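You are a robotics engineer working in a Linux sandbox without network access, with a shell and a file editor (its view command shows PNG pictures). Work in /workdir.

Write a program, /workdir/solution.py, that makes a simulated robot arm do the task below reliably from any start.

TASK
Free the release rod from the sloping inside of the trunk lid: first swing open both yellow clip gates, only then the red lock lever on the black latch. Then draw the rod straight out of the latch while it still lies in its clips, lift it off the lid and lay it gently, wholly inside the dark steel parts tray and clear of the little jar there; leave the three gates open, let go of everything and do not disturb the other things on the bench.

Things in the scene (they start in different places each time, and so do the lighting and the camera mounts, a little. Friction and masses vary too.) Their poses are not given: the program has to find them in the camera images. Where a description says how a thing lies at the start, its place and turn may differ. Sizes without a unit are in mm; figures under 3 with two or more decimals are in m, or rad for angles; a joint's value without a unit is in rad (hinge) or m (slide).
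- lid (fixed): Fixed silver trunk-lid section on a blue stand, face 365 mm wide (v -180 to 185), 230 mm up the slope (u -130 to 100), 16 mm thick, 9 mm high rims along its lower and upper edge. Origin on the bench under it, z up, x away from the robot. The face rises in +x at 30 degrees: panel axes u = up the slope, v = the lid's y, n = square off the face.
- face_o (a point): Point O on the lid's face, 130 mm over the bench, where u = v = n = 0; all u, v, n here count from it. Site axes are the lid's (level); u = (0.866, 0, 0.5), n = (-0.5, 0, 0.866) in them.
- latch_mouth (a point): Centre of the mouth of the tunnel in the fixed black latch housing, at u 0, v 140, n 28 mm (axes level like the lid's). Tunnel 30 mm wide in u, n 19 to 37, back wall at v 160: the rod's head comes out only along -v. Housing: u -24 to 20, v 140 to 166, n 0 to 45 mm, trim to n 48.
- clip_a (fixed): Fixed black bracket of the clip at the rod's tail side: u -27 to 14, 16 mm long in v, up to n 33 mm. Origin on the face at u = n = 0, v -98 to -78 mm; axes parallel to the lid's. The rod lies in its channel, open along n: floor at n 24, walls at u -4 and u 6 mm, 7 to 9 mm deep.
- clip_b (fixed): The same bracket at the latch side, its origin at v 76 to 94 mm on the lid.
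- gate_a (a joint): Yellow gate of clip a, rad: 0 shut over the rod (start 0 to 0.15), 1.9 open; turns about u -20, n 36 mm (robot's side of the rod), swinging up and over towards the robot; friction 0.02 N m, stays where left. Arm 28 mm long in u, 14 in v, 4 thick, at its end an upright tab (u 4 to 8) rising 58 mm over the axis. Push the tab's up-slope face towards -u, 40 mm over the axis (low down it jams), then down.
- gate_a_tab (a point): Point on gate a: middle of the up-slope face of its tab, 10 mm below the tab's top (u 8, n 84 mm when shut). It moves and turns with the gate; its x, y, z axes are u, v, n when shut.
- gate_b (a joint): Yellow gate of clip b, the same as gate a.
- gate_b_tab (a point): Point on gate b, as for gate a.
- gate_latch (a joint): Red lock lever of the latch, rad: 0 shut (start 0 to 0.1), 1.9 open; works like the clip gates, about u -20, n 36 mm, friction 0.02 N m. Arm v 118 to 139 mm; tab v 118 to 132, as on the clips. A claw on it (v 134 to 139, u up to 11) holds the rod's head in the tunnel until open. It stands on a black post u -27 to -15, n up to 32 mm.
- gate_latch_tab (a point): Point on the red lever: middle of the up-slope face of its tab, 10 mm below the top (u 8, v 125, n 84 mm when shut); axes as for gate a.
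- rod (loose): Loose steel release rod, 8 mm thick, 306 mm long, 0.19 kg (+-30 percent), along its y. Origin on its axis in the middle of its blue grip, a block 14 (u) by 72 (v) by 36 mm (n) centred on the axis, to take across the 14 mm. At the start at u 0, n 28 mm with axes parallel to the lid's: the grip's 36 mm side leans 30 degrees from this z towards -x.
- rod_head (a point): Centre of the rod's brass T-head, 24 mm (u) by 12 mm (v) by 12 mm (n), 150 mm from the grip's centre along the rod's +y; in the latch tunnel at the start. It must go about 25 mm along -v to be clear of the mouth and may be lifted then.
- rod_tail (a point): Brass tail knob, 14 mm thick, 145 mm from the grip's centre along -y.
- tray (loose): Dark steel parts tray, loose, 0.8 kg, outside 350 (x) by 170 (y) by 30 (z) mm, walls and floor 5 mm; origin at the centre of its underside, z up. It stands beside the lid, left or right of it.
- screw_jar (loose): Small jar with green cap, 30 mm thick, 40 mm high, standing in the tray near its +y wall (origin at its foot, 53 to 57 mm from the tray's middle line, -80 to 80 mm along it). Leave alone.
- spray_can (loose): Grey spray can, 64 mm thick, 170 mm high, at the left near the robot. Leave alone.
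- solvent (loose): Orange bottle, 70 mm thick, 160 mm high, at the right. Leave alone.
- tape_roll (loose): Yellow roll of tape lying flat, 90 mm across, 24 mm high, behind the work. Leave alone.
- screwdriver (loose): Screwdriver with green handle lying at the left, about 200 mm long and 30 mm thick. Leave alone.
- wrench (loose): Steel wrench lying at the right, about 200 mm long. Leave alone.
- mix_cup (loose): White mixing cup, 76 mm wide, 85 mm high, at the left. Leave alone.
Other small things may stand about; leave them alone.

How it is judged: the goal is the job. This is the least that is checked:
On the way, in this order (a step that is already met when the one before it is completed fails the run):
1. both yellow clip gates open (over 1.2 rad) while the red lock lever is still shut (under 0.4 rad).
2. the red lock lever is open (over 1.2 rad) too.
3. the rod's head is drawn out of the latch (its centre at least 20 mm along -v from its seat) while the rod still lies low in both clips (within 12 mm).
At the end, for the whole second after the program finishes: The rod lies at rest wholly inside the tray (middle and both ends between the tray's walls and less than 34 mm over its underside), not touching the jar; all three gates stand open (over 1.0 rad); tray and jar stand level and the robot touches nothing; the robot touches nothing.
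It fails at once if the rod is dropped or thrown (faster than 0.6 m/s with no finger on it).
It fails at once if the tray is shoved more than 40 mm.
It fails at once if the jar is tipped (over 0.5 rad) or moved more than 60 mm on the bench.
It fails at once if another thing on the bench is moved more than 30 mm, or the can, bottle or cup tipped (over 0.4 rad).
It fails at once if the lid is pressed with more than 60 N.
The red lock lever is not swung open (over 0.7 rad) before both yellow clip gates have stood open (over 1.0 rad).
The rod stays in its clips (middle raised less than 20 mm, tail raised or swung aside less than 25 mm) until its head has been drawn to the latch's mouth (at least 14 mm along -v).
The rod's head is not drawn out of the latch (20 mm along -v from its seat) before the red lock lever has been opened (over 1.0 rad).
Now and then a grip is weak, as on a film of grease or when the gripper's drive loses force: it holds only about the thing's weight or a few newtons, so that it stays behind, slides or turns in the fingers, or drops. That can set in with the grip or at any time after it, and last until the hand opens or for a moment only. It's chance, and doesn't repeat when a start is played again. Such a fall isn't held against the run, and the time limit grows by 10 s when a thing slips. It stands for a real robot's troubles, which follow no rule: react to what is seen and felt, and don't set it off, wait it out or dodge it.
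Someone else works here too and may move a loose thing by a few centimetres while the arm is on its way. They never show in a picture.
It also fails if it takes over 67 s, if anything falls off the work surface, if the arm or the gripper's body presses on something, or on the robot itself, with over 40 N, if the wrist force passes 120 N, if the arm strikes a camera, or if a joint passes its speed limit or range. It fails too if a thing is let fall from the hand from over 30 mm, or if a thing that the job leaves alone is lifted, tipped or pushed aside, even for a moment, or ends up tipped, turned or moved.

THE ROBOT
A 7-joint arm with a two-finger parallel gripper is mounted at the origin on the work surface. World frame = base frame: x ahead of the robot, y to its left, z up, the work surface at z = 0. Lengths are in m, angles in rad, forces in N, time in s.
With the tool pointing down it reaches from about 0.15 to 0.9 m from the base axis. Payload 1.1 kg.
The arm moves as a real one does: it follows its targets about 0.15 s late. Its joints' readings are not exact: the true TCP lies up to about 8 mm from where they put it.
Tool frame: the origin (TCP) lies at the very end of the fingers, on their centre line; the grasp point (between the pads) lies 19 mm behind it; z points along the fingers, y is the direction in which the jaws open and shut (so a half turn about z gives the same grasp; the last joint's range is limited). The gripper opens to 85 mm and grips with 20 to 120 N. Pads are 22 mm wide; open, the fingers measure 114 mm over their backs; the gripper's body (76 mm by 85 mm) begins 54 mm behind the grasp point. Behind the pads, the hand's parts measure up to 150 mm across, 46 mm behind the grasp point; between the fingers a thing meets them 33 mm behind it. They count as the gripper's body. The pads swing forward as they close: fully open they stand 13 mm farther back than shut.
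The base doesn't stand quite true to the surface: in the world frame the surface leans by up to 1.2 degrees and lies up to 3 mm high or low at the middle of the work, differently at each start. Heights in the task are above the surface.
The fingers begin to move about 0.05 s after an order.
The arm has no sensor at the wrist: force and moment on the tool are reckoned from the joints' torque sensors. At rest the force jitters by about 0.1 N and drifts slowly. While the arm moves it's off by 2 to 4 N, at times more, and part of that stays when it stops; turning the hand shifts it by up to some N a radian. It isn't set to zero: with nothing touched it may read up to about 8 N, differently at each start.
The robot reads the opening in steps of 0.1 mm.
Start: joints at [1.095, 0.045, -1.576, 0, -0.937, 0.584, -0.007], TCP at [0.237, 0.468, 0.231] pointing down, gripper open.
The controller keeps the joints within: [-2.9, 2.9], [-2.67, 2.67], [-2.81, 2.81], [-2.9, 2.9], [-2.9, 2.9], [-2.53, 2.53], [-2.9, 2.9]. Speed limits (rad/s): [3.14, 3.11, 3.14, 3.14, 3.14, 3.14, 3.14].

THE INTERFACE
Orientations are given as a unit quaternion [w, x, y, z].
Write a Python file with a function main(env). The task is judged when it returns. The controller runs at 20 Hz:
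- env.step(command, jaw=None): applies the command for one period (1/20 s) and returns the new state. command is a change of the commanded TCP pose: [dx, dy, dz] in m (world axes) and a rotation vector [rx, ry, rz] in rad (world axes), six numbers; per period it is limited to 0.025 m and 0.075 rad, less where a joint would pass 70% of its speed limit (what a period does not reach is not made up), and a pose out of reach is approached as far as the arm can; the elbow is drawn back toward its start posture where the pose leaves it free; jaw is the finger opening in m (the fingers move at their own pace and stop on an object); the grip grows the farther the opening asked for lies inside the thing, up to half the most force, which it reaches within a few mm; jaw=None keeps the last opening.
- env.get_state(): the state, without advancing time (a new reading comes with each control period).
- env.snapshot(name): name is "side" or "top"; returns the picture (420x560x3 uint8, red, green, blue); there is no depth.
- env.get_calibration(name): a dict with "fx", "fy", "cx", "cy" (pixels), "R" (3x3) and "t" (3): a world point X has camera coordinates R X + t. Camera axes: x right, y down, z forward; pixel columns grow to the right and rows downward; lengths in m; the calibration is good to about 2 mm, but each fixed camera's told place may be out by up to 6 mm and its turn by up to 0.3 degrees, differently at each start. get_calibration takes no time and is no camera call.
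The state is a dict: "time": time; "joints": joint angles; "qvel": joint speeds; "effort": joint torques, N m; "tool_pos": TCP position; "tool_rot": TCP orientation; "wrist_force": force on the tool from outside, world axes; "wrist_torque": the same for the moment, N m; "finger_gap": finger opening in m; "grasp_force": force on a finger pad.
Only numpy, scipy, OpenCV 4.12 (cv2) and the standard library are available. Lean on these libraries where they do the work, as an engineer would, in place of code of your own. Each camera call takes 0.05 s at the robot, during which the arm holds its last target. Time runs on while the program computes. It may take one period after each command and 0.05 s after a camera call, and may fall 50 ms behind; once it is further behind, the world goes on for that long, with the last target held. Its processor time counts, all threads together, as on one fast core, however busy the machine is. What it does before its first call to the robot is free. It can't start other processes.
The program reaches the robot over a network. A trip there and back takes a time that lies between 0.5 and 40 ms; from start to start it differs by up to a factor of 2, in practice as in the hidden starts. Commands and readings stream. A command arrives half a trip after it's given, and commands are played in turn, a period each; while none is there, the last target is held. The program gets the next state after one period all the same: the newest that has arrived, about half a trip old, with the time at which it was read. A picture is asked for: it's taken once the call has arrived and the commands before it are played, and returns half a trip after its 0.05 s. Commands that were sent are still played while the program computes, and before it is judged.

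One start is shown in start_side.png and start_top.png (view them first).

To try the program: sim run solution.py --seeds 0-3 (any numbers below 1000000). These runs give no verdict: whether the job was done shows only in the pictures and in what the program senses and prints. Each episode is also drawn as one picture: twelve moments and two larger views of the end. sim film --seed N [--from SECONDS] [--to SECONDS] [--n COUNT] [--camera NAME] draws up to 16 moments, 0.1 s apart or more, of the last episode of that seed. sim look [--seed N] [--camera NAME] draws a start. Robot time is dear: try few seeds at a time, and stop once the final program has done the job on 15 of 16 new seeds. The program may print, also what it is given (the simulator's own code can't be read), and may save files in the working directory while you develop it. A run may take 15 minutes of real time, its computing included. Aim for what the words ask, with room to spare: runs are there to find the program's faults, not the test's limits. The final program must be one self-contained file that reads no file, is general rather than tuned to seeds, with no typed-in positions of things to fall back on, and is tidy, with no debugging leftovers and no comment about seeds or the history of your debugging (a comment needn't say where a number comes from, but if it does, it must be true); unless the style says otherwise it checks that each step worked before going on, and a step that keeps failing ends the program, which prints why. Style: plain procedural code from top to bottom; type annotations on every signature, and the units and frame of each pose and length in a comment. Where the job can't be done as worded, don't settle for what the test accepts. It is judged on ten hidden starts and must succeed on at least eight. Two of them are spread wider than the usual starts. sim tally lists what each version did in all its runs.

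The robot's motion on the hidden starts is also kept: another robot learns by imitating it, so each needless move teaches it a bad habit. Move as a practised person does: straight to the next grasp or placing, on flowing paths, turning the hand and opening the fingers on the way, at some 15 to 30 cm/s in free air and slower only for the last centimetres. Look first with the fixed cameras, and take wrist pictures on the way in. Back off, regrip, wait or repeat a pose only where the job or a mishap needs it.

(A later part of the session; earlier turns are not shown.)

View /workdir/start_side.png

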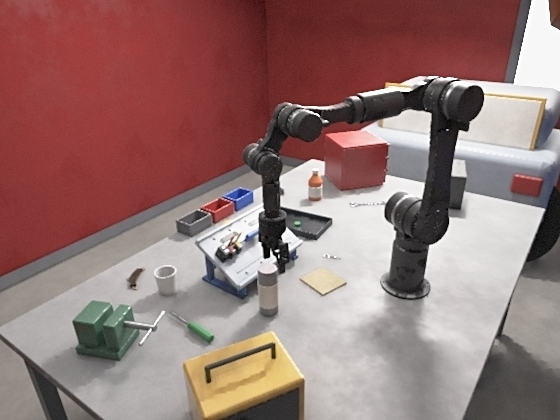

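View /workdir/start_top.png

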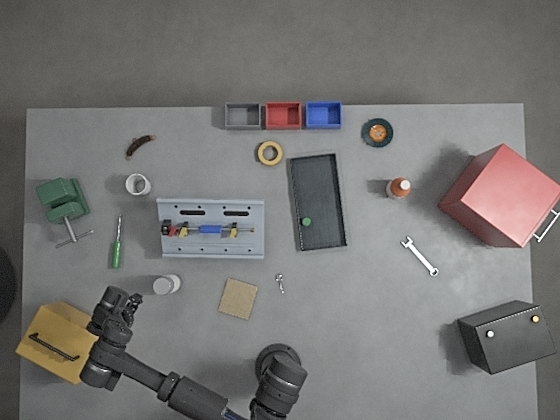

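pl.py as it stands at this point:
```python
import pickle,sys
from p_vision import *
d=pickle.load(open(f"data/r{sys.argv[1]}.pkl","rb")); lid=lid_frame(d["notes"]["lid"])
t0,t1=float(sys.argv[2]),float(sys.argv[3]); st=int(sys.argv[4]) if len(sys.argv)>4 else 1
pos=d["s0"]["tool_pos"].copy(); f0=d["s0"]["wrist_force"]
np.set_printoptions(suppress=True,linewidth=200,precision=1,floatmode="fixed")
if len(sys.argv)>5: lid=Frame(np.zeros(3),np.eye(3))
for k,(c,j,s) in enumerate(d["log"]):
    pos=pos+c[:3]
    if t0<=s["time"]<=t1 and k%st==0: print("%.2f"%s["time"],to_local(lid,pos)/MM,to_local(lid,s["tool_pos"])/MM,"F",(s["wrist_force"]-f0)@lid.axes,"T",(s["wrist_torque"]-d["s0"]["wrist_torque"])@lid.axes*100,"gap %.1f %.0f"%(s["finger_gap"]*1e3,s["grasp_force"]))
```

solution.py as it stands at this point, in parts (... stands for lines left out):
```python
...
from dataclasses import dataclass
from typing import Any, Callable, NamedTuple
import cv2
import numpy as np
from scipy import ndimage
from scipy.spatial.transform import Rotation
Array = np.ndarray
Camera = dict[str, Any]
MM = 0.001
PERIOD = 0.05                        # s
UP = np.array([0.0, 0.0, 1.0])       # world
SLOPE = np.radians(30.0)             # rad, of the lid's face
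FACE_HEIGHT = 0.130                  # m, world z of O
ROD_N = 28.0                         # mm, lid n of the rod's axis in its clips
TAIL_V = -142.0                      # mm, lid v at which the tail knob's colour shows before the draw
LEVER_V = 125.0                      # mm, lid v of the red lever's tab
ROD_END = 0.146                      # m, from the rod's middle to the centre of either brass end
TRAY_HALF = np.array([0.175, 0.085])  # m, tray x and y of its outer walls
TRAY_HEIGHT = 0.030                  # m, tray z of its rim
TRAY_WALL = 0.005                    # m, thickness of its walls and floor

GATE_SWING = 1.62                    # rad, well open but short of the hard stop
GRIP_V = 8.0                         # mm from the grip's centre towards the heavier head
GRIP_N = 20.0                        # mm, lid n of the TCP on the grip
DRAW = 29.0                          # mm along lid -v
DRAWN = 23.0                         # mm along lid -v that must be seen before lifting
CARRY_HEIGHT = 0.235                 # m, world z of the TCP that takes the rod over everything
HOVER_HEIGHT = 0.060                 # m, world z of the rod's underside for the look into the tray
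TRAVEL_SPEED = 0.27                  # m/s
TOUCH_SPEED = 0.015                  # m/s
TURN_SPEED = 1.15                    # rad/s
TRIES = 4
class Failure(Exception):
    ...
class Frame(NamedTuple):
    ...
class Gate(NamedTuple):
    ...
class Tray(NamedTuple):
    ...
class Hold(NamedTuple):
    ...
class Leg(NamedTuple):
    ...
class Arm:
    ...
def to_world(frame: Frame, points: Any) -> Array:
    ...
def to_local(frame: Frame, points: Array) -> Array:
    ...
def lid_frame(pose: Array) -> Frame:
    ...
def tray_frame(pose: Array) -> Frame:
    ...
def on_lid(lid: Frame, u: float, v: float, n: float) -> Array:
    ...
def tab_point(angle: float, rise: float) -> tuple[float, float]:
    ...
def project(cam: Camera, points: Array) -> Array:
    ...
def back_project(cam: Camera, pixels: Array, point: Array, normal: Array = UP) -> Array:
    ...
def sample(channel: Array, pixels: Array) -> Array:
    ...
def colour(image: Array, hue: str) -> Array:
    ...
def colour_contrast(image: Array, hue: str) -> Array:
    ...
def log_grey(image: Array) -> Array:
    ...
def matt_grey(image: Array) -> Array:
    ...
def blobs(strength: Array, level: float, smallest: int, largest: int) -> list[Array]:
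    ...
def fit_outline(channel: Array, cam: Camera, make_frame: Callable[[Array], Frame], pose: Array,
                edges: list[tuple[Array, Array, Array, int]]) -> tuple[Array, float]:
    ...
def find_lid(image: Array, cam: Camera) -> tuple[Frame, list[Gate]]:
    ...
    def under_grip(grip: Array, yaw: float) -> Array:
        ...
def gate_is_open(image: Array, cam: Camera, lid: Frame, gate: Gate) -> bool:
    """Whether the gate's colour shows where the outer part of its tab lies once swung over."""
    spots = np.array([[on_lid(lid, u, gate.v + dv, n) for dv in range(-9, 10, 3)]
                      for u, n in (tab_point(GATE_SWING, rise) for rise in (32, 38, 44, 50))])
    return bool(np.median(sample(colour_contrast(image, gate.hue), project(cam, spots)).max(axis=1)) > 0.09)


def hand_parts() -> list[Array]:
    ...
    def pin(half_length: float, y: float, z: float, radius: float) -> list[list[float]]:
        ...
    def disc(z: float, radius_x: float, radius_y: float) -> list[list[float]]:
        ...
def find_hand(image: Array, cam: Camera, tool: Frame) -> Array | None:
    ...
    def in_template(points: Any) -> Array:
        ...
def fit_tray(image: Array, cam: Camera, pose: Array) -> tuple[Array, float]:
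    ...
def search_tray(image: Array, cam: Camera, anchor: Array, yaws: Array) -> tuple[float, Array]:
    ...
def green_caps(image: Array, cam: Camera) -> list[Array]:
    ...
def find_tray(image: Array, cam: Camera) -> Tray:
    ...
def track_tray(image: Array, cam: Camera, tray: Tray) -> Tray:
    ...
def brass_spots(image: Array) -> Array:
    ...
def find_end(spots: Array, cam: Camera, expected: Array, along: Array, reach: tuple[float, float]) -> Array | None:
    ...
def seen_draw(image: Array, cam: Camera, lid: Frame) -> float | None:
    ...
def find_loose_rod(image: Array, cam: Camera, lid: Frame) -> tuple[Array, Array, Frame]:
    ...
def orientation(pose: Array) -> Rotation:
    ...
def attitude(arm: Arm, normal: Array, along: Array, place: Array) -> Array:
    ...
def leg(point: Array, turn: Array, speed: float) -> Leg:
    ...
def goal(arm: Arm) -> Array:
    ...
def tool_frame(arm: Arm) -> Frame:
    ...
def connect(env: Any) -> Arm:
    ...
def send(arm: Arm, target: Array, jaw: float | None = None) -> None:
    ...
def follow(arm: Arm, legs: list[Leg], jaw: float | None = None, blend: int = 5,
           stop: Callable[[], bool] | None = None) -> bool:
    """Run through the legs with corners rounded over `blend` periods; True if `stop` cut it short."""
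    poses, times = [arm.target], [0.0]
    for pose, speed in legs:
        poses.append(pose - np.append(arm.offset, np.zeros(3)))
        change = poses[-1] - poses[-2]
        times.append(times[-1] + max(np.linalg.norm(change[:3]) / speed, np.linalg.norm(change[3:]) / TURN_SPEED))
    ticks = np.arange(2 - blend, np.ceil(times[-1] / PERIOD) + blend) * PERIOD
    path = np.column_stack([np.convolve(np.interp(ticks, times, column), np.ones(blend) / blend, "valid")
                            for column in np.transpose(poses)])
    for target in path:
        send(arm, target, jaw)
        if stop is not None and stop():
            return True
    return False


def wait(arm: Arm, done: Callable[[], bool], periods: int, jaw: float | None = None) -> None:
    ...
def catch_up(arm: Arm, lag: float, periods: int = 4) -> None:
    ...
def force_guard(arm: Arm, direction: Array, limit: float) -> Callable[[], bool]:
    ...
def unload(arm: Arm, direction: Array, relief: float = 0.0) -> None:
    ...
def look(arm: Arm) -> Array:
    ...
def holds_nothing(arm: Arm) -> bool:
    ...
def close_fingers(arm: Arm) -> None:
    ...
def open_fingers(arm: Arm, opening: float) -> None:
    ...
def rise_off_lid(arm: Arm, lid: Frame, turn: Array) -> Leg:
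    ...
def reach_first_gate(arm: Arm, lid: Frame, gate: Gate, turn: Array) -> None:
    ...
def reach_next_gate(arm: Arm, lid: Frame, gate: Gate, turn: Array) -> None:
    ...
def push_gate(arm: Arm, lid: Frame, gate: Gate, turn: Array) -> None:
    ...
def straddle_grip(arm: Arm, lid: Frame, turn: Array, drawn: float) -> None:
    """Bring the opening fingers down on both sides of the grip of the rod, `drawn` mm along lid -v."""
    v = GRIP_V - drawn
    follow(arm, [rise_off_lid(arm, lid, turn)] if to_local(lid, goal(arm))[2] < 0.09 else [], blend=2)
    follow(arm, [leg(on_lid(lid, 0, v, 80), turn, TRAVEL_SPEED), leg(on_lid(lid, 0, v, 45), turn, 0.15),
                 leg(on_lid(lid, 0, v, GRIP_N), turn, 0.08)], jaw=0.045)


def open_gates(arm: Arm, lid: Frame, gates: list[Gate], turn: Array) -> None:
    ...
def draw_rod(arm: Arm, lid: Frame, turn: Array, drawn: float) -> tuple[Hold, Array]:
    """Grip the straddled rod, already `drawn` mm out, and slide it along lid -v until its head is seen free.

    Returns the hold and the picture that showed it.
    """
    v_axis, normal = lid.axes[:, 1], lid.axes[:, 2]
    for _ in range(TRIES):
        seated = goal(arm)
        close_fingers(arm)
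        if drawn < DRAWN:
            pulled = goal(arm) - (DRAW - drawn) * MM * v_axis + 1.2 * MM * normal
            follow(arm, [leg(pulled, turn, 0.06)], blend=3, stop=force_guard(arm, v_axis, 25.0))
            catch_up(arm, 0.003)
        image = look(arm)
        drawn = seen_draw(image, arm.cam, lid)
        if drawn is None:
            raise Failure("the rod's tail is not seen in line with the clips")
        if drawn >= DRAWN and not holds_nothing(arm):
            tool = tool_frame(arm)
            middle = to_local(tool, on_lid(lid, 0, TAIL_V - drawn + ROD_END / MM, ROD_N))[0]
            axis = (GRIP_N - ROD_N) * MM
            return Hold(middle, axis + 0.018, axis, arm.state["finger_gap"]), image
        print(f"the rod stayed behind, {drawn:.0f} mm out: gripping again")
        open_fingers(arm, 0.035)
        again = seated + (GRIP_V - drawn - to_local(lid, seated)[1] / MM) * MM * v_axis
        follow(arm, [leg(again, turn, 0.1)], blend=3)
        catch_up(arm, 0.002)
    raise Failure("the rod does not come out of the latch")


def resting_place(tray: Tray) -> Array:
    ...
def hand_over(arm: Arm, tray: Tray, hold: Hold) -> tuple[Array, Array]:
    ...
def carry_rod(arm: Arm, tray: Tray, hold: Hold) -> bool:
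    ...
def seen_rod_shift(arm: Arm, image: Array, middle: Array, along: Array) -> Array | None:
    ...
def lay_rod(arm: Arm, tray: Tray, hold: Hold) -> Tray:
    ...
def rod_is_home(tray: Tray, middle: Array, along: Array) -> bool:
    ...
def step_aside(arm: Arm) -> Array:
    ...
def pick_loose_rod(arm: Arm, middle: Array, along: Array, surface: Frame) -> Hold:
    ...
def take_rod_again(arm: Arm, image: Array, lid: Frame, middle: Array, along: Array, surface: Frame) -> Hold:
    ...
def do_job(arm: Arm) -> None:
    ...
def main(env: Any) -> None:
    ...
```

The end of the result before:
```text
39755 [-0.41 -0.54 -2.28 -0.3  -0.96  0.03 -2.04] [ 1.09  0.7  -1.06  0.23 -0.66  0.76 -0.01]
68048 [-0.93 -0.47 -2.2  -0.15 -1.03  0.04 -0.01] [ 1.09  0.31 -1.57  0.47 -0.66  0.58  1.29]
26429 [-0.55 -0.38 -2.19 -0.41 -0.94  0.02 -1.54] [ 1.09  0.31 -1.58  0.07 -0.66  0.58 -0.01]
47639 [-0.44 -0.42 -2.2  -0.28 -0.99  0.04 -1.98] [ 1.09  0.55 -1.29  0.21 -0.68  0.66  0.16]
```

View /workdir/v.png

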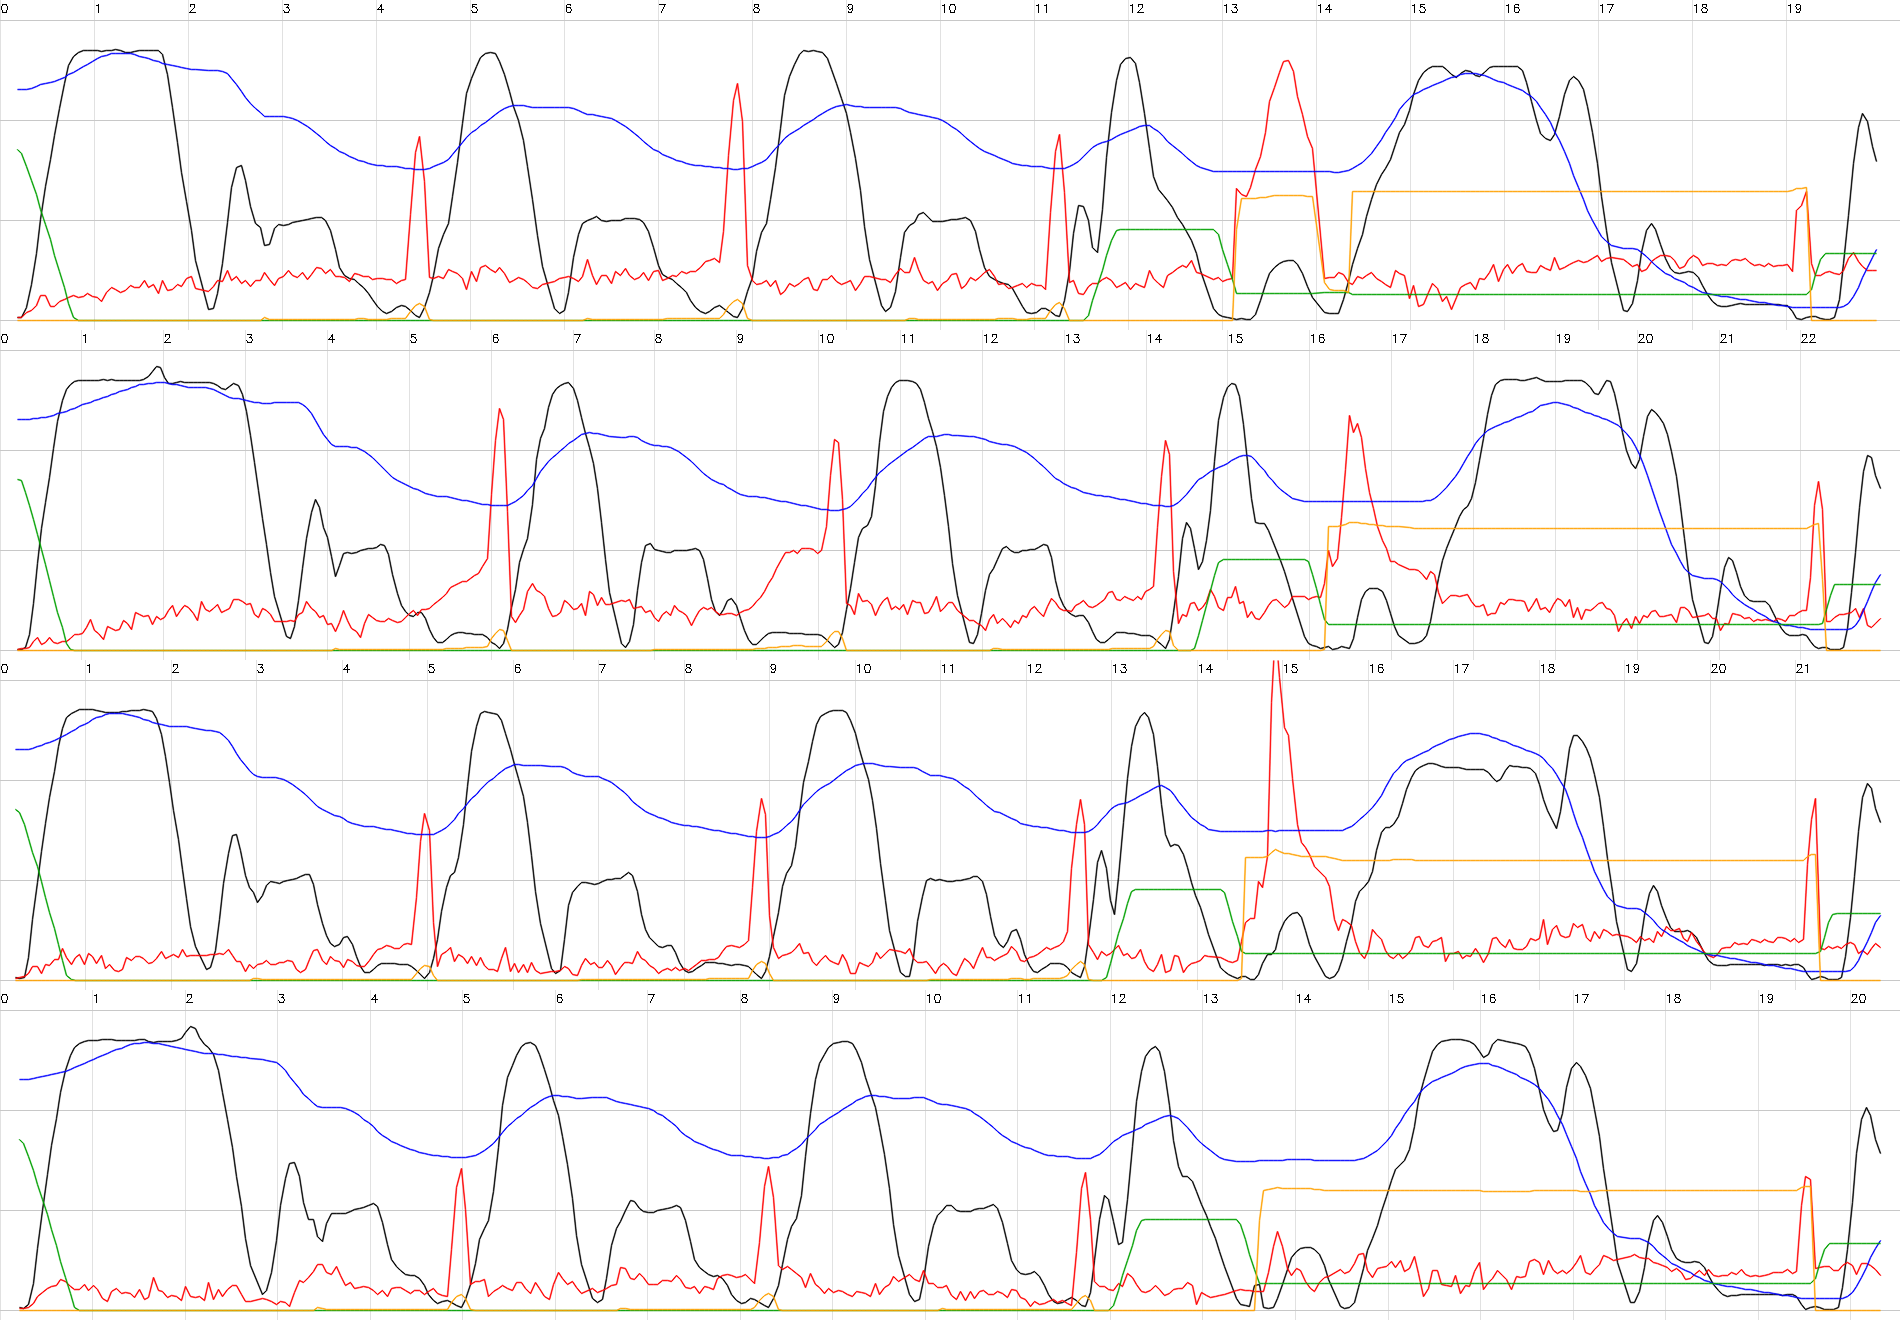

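```bash
cd /workdir; python3 pl.py 26429 14.1 16.2; python3 pl.py 39755 12.8 14.8
```

```text
14.13 [ 7.7 13.4 15.5] [ 6.8 15.1 20.1] F [-2.2  0.6 -0.6] T [ 4.4 47.4  8.4] gap 45.0 0
14.27 [ 7.7 13.4 15.5] [ 7.4 14.5 16.7] F [-2.1  0.7 -0.5] T [ 0.7 43.8  8.7] gap 45.0 0
14.32 [ 7.7 13.4 15.5] [ 7.8 14.3 16.5] F [-1.9  0.4 -0.6] T [ 2.0 46.9  9.5] gap 43.6 0
14.37 [ 7.7 13.4 15.5] [ 8.1 14.2 16.4] F [-1.7  0.4 -0.8] T [ 2.1 45.1  7.3] gap 36.7 0
14.42 [ 7.7 13.4 15.5] [ 8.3 14.1 16.4] F [-1.7  0.0 -0.6] T [-0.4 45.3  5.9] gap 29.2 0
14.47 [ 7.7 13.4 15.5] [ 8.4 14.0 16.4] F [-1.8  0.2 -0.7] T [ 1.5 43.5  9.5] gap 21.7 0
14.52 [ 7.7 13.4 15.5] [ 8.4 14.0 16.4] F [-3.8  0.0  0.7] T [-2.3 75.5 10.2] gap 14.3 1
14.57 [ 7.7 13.4 15.5] [ 8.7 14.0 16.5] F [-3.9  0.7  4.2] T [ 4.2 80.0  8.6] gap 13.1 61
14.62 [ 8.7 13.4 15.5] [ 8.7 14.0 16.5] F [-3.8  0.7  4.8] T [ 4.3 77.9  9.6] gap 13.1 61
14.67 [ 8.7 12.4 15.6] [ 8.7 14.0 16.5] F [-3.9  0.7  4.7] T [ 4.9 78.0  8.0] gap 13.1 61
14.72 [ 8.7 10.4 15.7] [ 8.8 14.0 16.5] F [-5.3  2.3  7.9] T [ 28.9 103.2  10.9] gap 13.1 61
14.77 [ 8.7  7.4 15.8] [ 9.1 13.6 16.5] F [-5.3  2.3  7.2] T [33.7 95.8 10.1] gap 13.1 61
14.82 [ 8.7  4.4 15.9] [ 9.7 12.6 16.5] F [-5.4  3.3 10.6] T [ 60.4 103.5  14.7] gap 13.1 62
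14.87 [ 8.7  1.4 16.0] [ 9.8 11.2 16.3] F [-9.3  7.2 25.1] T [134.7 183.5   8.1] gap 13.1 64
14.92 [ 8.7 -1.6 16.2] [ 9.8 10.1 16.3] F [-9.9  9.5 32.5] T [161.2 193.0  12.5] gap 13.1 65
14.97 [ 8.7 -4.6 16.3] [ 9.8  8.1 16.3] F [-13.5   9.1  25.4] T [142.1 253.9  17.6] gap 13.1 64
15.02 [ 8.7 -7.6 16.4] [ 9.9  5.4 16.3] F [-14.6   7.1  19.3] T [119.5 269.4  15.5] gap 13.1 63
15.07 [  8.7 -10.6  16.5] [ 9.9  2.2 16.3] F [-13.8   6.3  19.2] T [116.1 257.8  15.0] gap 13.1 63
15.12 [  8.7 -13.3  16.6] [ 9.9 -1.0 16.3] F [-11.4   5.1  15.8] T [ 99.4 224.5  11.6] gap 13.1 63
15.17 [  8.7 -15.0  16.7] [ 9.9 -4.4 16.3] F [-8.8  4.5 12.0] T [ 83.9 181.4   9.2] gap 13.1 62
15.22 [  8.7 -15.6  16.7] [ 9.9 -7.8 16.3] F [-8.1  3.3 10.6] T [ 79.0 171.0   6.2] gap 13.1 62
15.27 [  8.7 -15.6  16.7] [  9.9 -10.6  16.3] F [-7.8  3.6 10.0] T [ 82.6 165.4  12.5] gap 13.1 62
15.32 [  8.7 -15.6  16.7] [  9.9 -12.8  16.2] F [-7.9  3.6  9.0] T [ 79.0 160.6  17.9] gap 13.1 62
15.37 [  8.7 -15.6  16.7] [  9.9 -14.2  16.2] F [-7.0  3.0  8.4] T [ 75.1 152.8  15.8] gap 13.1 62
15.50 [  8.7 -15.6  17.4] [  9.9 -15.4  16.2] F [-6.7  2.8  7.2] T [ 68.8 146.9  13.2] gap 13.1 62
15.55 [  8.7 -15.6  18.7] [  9.9 -15.5  16.2] F [-6.6  2.5  6.1] T [ 62.0 141.9   8.9] gap 13.1 61
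15.60 [  8.7 -15.6  20.6] [  9.9 -15.6  16.3] F [-5.7  1.6  1.5] T [ 42.2 122.3  10.9] gap 13.1 61
15.65 [  8.8 -15.6  23.2] [  9.9 -15.7  16.5] F [-4.4  0.3 -2.3] T [ 14.7 105.3   6.7] gap 13.1 60
15.70 [  8.8 -15.6  26.4] [  9.9 -15.9  17.2] F [-4.5 -0.3 -4.0] T [ -5.3 110.8   1.9] gap 13.1 60
15.75 [  8.8 -15.6  30.2] [  9.9 -16.0  18.7] F [-4.1 -0.3 -4.2] T [ -7.2 108.5   4.1] gap 13.1 60
15.80 [  9.0 -15.6  34.9] [  9.8 -16.1  21.0] F [-4.1 -0.9 -3.5] T [ -8.8 107.3   7.0] gap 13.1 60
15.85 [ 10.0 -15.6  40.2] [ 10.6 -16.2  24.3] F [-2.2 -0.9 -3.1] T [-10.6  59.9   2.4] gap 13.1 60
15.90 [ 11.7 -15.6  46.1] [ 12.2 -16.3  28.5] F [-1.9 -0.7 -1.9] T [-4.7 51.6  6.4] gap 13.1 60
15.95 [ 14.1 -15.5  52.6] [ 12.2 -16.8  33.0] F [-0.9 -0.9 -1.7] T [-5.2 48.0 -0.3] gap 13.1 60
16.00 [ 16.9 -16.0  59.4] [ 11.3 -17.1  37.7] F [-1.4 -1.0 -2.5] T [-6.7 53.3  2.5] gap 13.1 60
16.05 [ 19.4 -17.9  66.0] [ 10.5 -17.3  42.7] F [-3.4 -1.0 -3.6] T [-12.0  66.9   8.0] gap 13.1 60
16.10 [ 21.7 -21.3  72.3] [ 11.4 -17.2  48.6] F [-3.4 -0.7 -3.0] T [-8.6 66.1  7.6] gap 13.1 60
16.15 [ 23.5 -26.0  78.2] [ 13.9 -17.0  55.2] F [-3.4 -0.6 -2.0] T [-4.8 65.1 10.3] gap 13.1 60
16.20 [ 24.3 -32.3  83.3] [ 17.2 -17.2  62.1] F [-2.2  0.5 -1.9] T [ 2.4 57.2  7.7] gap 13.1 60
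12.91 [10.4 -2.7 14.0] [11.0 -2.1 15.4] F [0.9 3.5 1.8] T [30.2 24.0  8.7] gap 45.0 0
12.96 [10.4 -2.7 14.0] [11.2 -2.2 15.1] F [1.1 3.6 1.9] T [31.3 23.6  7.0] gap 42.6 0
13.01 [10.4 -2.7 14.0] [11.4 -2.2 15.0] F [1.0 3.1 2.1] T [32.2 24.2  6.0] gap 35.5 0
13.06 [10.4 -2.7 14.0] [11.4 -2.3 15.0] F [1.0 3.3 2.3] T [31.8 21.8  6.5] gap 28.0 0
13.11 [10.4 -2.7 14.0] [11.5 -2.3 14.9] F [1.1 3.4 2.2] T [31.3 24.0  8.5] gap 20.4 0
13.16 [10.4 -2.7 14.0] [11.4 -2.4 14.8] F [ 1.5  3.4 12.6] T [34.1 42.4  7.4] gap 13.3 45
13.21 [11.4 -2.7 14.0] [11.5 -2.4 14.9] F [-0.2  3.4 12.1] T [37.9 42.7 10.3] gap 13.1 61
13.26 [11.4 -3.7 14.0] [11.5 -2.4 14.9] F [-0.3  3.6 11.9] T [36.4 42.3 10.2] gap 13.1 61
13.31 [11.4 -5.7 14.1] [11.5 -2.4 14.9] F [-0.8  4.2 12.5] T [49.6 57.8  6.1] gap 13.1 61
13.36 [11.4 -8.7 14.2] [11.5 -2.4 14.9] F [-1.0  6.5 13.6] T [84.2 60.2  4.1] gap 13.1 61
13.41 [ 11.4 -11.7  14.4] [11.6 -3.0 14.8] F [-0.9  6.9 14.8] T [88.6 53.3  5.2] gap 13.1 61
13.46 [ 11.4 -14.7  14.5] [11.8 -4.3 14.8] F [ 0.2  8.1 16.9] T [95.2 48.8  3.4] gap 13.1 61
13.51 [ 11.4 -17.7  14.6] [12.0 -6.5 14.8] F [ 0.7  8.9 20.0] T [107.1  43.3   3.2] gap 13.1 62
13.56 [ 11.4 -20.7  14.7] [12.1 -9.0 14.8] F [ 0.7  9.1 21.4] T [103.9  42.2   1.7] gap 13.1 62
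13.61 [ 11.4 -23.7  14.9] [ 12.1 -11.8  14.7] F [ 0.5  9.4 22.9] T [110.7  42.1   8.2] gap 13.1 62
13.66 [ 11.4 -26.7  15.0] [ 12.1 -14.6  14.7] F [ 0.9  9.5 24.0] T [112.6  38.3   4.1] gap 13.1 62
13.71 [ 11.4 -29.4  15.1] [ 11.9 -17.6  14.7] F [ 0.7 10.2 23.9] T [112.0  37.9   7.9] gap 13.1 62
13.76 [ 11.4 -31.0  15.2] [ 11.8 -20.6  14.7] F [ 0.7 10.2 22.6] T [104.3  38.4  10.1] gap 13.1 62
13.81 [ 11.4 -31.7  15.2] [ 11.6 -23.5  14.7] F [ 1.1  9.1 20.4] T [92.8 37.9  5.7] gap 13.1 62
13.86 [ 11.4 -31.7  15.2] [ 11.4 -26.1  14.7] F [ 0.4  9.2 18.3] T [86.3 39.3 11.6] gap 13.1 62
13.91 [ 11.4 -31.7  15.2] [ 11.3 -28.2  14.8] F [-0.1  8.2 16.4] T [77.8 41.2 16.3] gap 13.1 62
13.96 [ 11.4 -31.7  15.2] [ 11.2 -29.5  14.8] F [-0.3  8.1 15.1] T [73.4 42.0 15.5] gap 13.1 62
14.09 [ 11.4 -31.7  15.8] [ 10.8 -31.1  14.7] F [-0.2  4.2 -0.2] T [24.4 45.7  8.4] gap 13.7 19
14.14 [ 11.4 -31.7  17.1] [ 10.6 -31.3  14.7] F [-0.3  4.3 -0.4] T [24.2 42.7 11.0] gap 13.8 15
14.19 [ 11.4 -31.7  19.0] [ 10.3 -31.4  14.7] F [ 0.2  4.2 -0.5] T [24.2 44.0 10.5] gap 13.8 15
14.24 [ 11.4 -31.7  21.6] [  9.9 -31.4  14.7] F [ 0.7  4.6 -0.7] T [24.5 35.8 13.1] gap 13.8 15
14.29 [ 11.4 -31.7  24.8] [ 10.0 -31.4  15.3] F [ 0.1  4.5 -0.6] T [25.7 39.4 15.9] gap 13.8 15
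14.34 [ 11.4 -31.7  28.7] [ 10.0 -31.4  16.8] F [-0.1  3.8 -0.4] T [24.3 39.5 14.8] gap 13.8 14
14.39 [ 11.6 -31.7  33.4] [ 10.0 -31.3  19.2] F [ 0.1  3.3 -1.4] T [23.8 27.9 22.8] gap 13.0 64
14.44 [ 12.5 -31.7  38.7] [  9.7 -31.3  22.3] F [-1.3  3.7 -1.8] T [17.8 48.2 16.6] gap 13.0 64
14.49 [ 14.2 -31.7  44.6] [  8.9 -31.1  26.2] F [-1.4  3.8 -1.1] T [23.4 53.6 15.4] gap 13.0 64
14.54 [ 16.6 -31.7  51.0] [  9.4 -30.9  30.9] F [-0.7  4.1 -1.5] T [21.8 51.5  9.7] gap 13.0 64
14.59 [ 19.7 -32.3  57.7] [ 10.9 -30.9  36.3] F [-0.1  4.4 -1.7] T [21.5 48.2  6.5] gap 13.0 64
14.64 [ 23.4 -34.5  63.7] [ 13.1 -30.8  42.4] F [-0.1  4.2 -0.3] T [29.1 48.1  6.1] gap 13.0 64
14.69 [ 27.8 -38.4  69.0] [ 15.9 -30.9  48.9] F [-0.1  3.8 -0.8] T [29.0 47.3  4.4] gap 13.0 64
14.74 [ 32.6 -44.0  73.4] [ 19.3 -32.1  55.4] F [ 0.1  3.5 -0.3] T [27.6 47.7  0.9] gap 13.0 64
14.79 [ 37.3 -51.3  76.5] [ 23.2 -34.8  61.6] F [-0.4  3.2 -0.5] T [25.7 48.4  6.0] gap 13.0 64
```

```bash
cd /workdir; python3 - <<'E'
s=open("solution.py").read()
def rep(a,b):
    global s
    assert s.count(a)==1,a
    s=s.replace(a,b)
rep("GATE_SWING = 1.62                    # rad, well open but short of the hard stop","GATE_SWING = 1.53                    # rad, of the fingertips' arc: well open but short of the hard stop")
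rep("tab_point(GATE_SWING, rise)","tab_point(1.7, rise)")
rep("GRIP_N = 20.0","GRIP_N = 21.0")
rep('''    """Run through the legs with corners rounded over `blend` periods; True if `stop` cut it short."""''','''    """Run through the legs with corners rounded over `blend` periods; True if `stop` cut it short.

    The fingers go to the opening `jaw` (m) once the arm is under way.
    """''')
rep('''    for target in path:
        send(arm, target, jaw)''','''    for count, target in enumerate(path):
        send(arm, target, jaw if count >= 6 else None)''')
rep('''    follow(arm, [rise_off_lid(arm, lid, turn)] if to_local(lid, goal(arm))[2] < 0.09 else [], blend=2)
    follow(arm, [leg(on_lid(lid, 0, v, 80), turn, TRAVEL_SPEED), leg(on_lid(lid, 0, v, 45), turn, 0.15),
                 leg(on_lid(lid, 0, v, GRIP_N), turn, 0.08)], jaw=0.045)''','''    follow(arm, [rise_off_lid(arm, lid, arm.target[3:]), leg(on_lid(lid, 0, v, 80), turn, TRAVEL_SPEED),
                 leg(on_lid(lid, 0, v, 45), turn, 0.15), leg(on_lid(lid, 0, v, GRIP_N), turn, 0.08)], jaw=0.045)''')
rep('''            pulled = goal(arm) - (DRAW - drawn) * MM * v_axis + 1.2 * MM * normal
            follow(arm, [leg(pulled, turn, 0.06)], blend=3, stop=force_guard(arm, v_axis, 25.0))''','''            eased = tool_frame(arm).origin + 1.3 * MM * normal  # off the clips' floors, below the tunnel's roof
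            pulled = eased - (DRAW - drawn) * MM * v_axis
            follow(arm, [leg(eased, turn, 0.02), leg(pulled, turn, 0.06)], blend=3,
                   stop=force_guard(arm, v_axis, 25.0))''')
open("solution.py","w").write(s)
E
cat solution.py logwrap.py notes.py > dev.py; time sim run dev.py --seeds 5-12 | grep -v drawn,
```

```text
seed 5: ran (20.08 s, 0.08 s of it while the program computed)
  peaks (forces smoothed over 0.04 s; joint_speed as a share of its limit): {'wrist_N': 17.3, 'joint_speed': 0.24}
  printed:
    lid [538.6 289.7  -4.0]
     hand [-3.1 -1.5 -0.0] hand [-3.9  0.0 -0.0] hand [ 3.1 -2.3 -0.0] t=11.5 unload [ 2.9 -0.2  1.7] z 150.8 gap 13.2 f 60
     drawn 26.8
     tray [ 527.4 -121.9    1.8] moved [0.0 0.0 0.0] jar [30.3 53.1]
     t=15.6 rodshift [-4.2  3.0  0.0]
     tray [ 527.4 -121.9    1.8] moved [0.0 0.0 0.0] jar [30.3 53.1]
     t=17.9 unload [0.0 0.0 3.8] z 8.8 gap 13.1 f 61
     t=18.8 rodshift [-0.2  0.7  0.0]
    done: the rod lies in the tray and the three gates are open
    key 94898
seed 6: ran (21.09 s, 0.08 s of it while the program computed)
  peaks (forces smoothed over 0.04 s; joint_speed as a share of its limit): {'wrist_N': 21.35, 'joint_speed': 0.31}
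  printed:
    lid [ 500.4 -261.7   -1.6]
     hand [-9.1 -1.6  0.0] hand [1.6 0.0 0.0] hand [-1.5 -1.6 -0.0] t=13.1 unload [ 0.6 -0.0  0.4] z 149.3 gap 13.2 f 60
     drawn 27.5
     tray [499.0 136.4  -7.0] moved [0.0 0.0 0.0] jar [57.0 54.2]
     t=17.3 rodshift [ 1.0 -4.6  0.0]
     tray [499.0 136.4  -7.0] moved [0.0 0.0 0.0] jar [56.9 54.4]
     t=18.9 unload [0.0 0.0 4.0] z 18.7 gap 13.0 f 67
     t=19.8 rodshift [-0.7 -3.2  0.0]
    done: the rod lies in the tray and the three gates are open
    key 43439
seed 7: ran (20.12 s, 0.07 s of it while the program computed)
  peaks (forces smoothed over 0.04 s; joint_speed as a share of its limit): {'wrist_N': 20.44, 'joint_speed': 0.3}
  printed:
    lid [528.1 114.7  -4.7]
     hand [-7.5 -5.7  0.0] hand [-1.7  3.9 -0.0] hand [ 0.9 -3.1  0.0] t=11.7 unload [ 1.7 -0.1  1.0] z 150.0 gap 13.2 f 61
     drawn 25.5
     tray [ 502.1 -192.0   -7.5] moved [0.0 0.0 0.0] jar [19.7 54.1]
     t=15.7 rodshift [ 3.6  3.7 -0.0]
     tray [ 502.1 -192.0   -7.5] moved [0.0 0.0 0.0] jar [19.7 54.1]
     t=17.9 unload [0.0 0.0 3.9] z 8.9 gap 13.2 f 62
     t=18.8 rodshift [-0.9  1.2  0.0]
    done: the rod lies in the tray and the three gates are open
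    key 42238
seed 8: ran (20.6 s, 0.08 s of it while the program computed)
  peaks (forces smoothed over 0.04 s; joint_speed as a share of its limit): {'wrist_N': 16.5, 'joint_speed': 0.3}
  printed:
    lid [ 512.2 -149.0    4.4]
     hand [-7.6 -0.9 -0.0] hand [ 0.7  2.4 -0.0] hand [ 1.6 -3.1  0.0] t=12.5 unload [1.1 0.1 0.6] z 149.7 gap 13.0 f 62
     drawn 27.5
     tray [623.9 176.8 -16.5] moved [0.0 0.0 0.0] jar [16.1 52.8]
     t=16.4 rodshift [ 3.7 -1.0  0.0]
     tray [623.9 176.8 -16.5] moved [0.0 0.0 0.0] jar [16.1 52.8]
     t=18.4 unload [0.0 0.0 4.0] z 13.5 gap 13.0 f 62
     t=19.3 rodshift [1.2 2.2 0.0]
    done: the rod lies in the tray and the three gates are open
    key 78431
seed 9: ran (19.56 s, 0.07 s of it while the program computed)
  peaks (forces smoothed over 0.04 s; joint_speed as a share of its limit): {'wrist_N': 16.61, 'joint_speed': 0.26}
  printed:
    lid [530.7 259.1   4.8]
     hand [ 2.3 -0.0  0.0] hand [-2.3  1.6 -0.0] hand [ 3.0 -4.0 -0.0] t=11.3 unload [0.9 0.1 0.5] z 149.5 gap 12.9 f 62
     drawn 25.4
     tray [ 483.9 -270.0    5.0] moved [0.0 0.0 0.0] jar [-31.7  55.5]
     t=15.8 rodshift [-2.9  5.6 -0.0]
     tray [ 483.9 -270.0    5.0] moved [0.0 0.0 0.0] jar [-29.5  59.8]
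     t=17.4 unload [0.0 0.0 3.6] z 19.1 gap 12.9 f 63
     t=18.2 rodshift [ 1.1 -1.4  0.0]
    done: the rod lies in the tray and the three gates are open
    key 26434
seed 10: ran (20.65 s, 0.09 s of it while the program computed)
  peaks (forces smoothed over 0.04 s; joint_speed as a share of its limit): {'wrist_N': 12.5, 'joint_speed': 0.41}
  printed:
    lid [ 650.4 -119.8   -6.5]
     hand [-10.2   1.3  -0.0] hand [1.5 2.4 0.0] hand [ 0.1 -2.4  0.0] t=12.7 unload [ 0.9 -0.1  0.5] z 149.6 gap 13.0 f 61
     drawn 27.1
     tray [581.2 294.3  20.0] moved [0.0 0.0 0.0] jar [-56.7  52.5]
     t=16.9 rodshift [ 3.5 -3.7 -0.0]
     tray [581.2 294.3  20.0] moved [0.0 0.0 0.0] jar [-56.7  52.5]
     t=18.4 unload [0.0 0.0 3.5] z 18.3 gap 13.0 f 63
     t=19.3 rodshift [-0.3  1.7  0.0]
    done: the rod lies in the tray and the three gates are open
    key 01447
seed 11: ran (21.23 s, 0.07 s of it while the program computed)
  peaks (forces smoothed over 0.04 s; joint_speed as a share of its limit): {'wrist_N': 24.1, 'joint_speed': 0.26}
  printed:
    lid [ 576.0 -236.1   -8.0]
     hand [-16.3   1.8   0.0] hand [4.0 2.3 0.0] hand [-0.8 -4.0  0.0] t=13.0 unload [ 1.2 -0.2  0.7] z 149.6 gap 12.9 f 64
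     drawn 26.9
     tray [458.6 126.0 -27.1] moved [0.0 0.0 0.0] jar [51.5 54.0]
     t=17.0 rodshift [ 1.2 -4.4 -0.0]
     tray [458.6 126.0 -27.1] moved [0.0 0.0 0.0] jar [50.9 53.2]
     t=19.0 unload [0.0 0.0 3.8] z 11.8 gap 12.9 f 66
     t=19.9 rodshift [-1.4 -0.2  0.0]
    done: the rod lies in the tray and the three gates are open
    key 12782
seed 12: ran (19.98 s, 0.07 s of it while the program computed)
  peaks (forces smoothed over 0.04 s; joint_speed as a share of its limit): {'wrist_N': 19.55, 'joint_speed': 0.22}
  printed:
    lid [619.2 216.3  -5.6]
     hand [-3.1 -1.6  0.0] hand [-3.2  4.7 -0.0] hand [ 1.6 -3.9  0.0] t=11.9 unload [ 0.6 -0.1  0.4] z 149.1 gap 13.0 f 63
     drawn 26.4
     tray [ 478.3 -193.1   -3.7] moved [0.0 0.0 0.0] jar [-41.0  52.6]
     t=16.1 rodshift [-3.6  7.9  0.0]
     tray [ 478.3 -193.1   -3.7] moved [0.0 0.0 0.0] jar [-41.0  52.6]
     t=17.8 unload [0.0 0.0 3.8] z 17.2 gap 13.0 f 64
     t=18.7 rodshift [ 0.8 -0.2  0.0]
    done: the rod lies in the tray and the three gates are open
    key 26601
8 run

real	1m25.287s
user	0m0.042s
sys	0m0.008s
```

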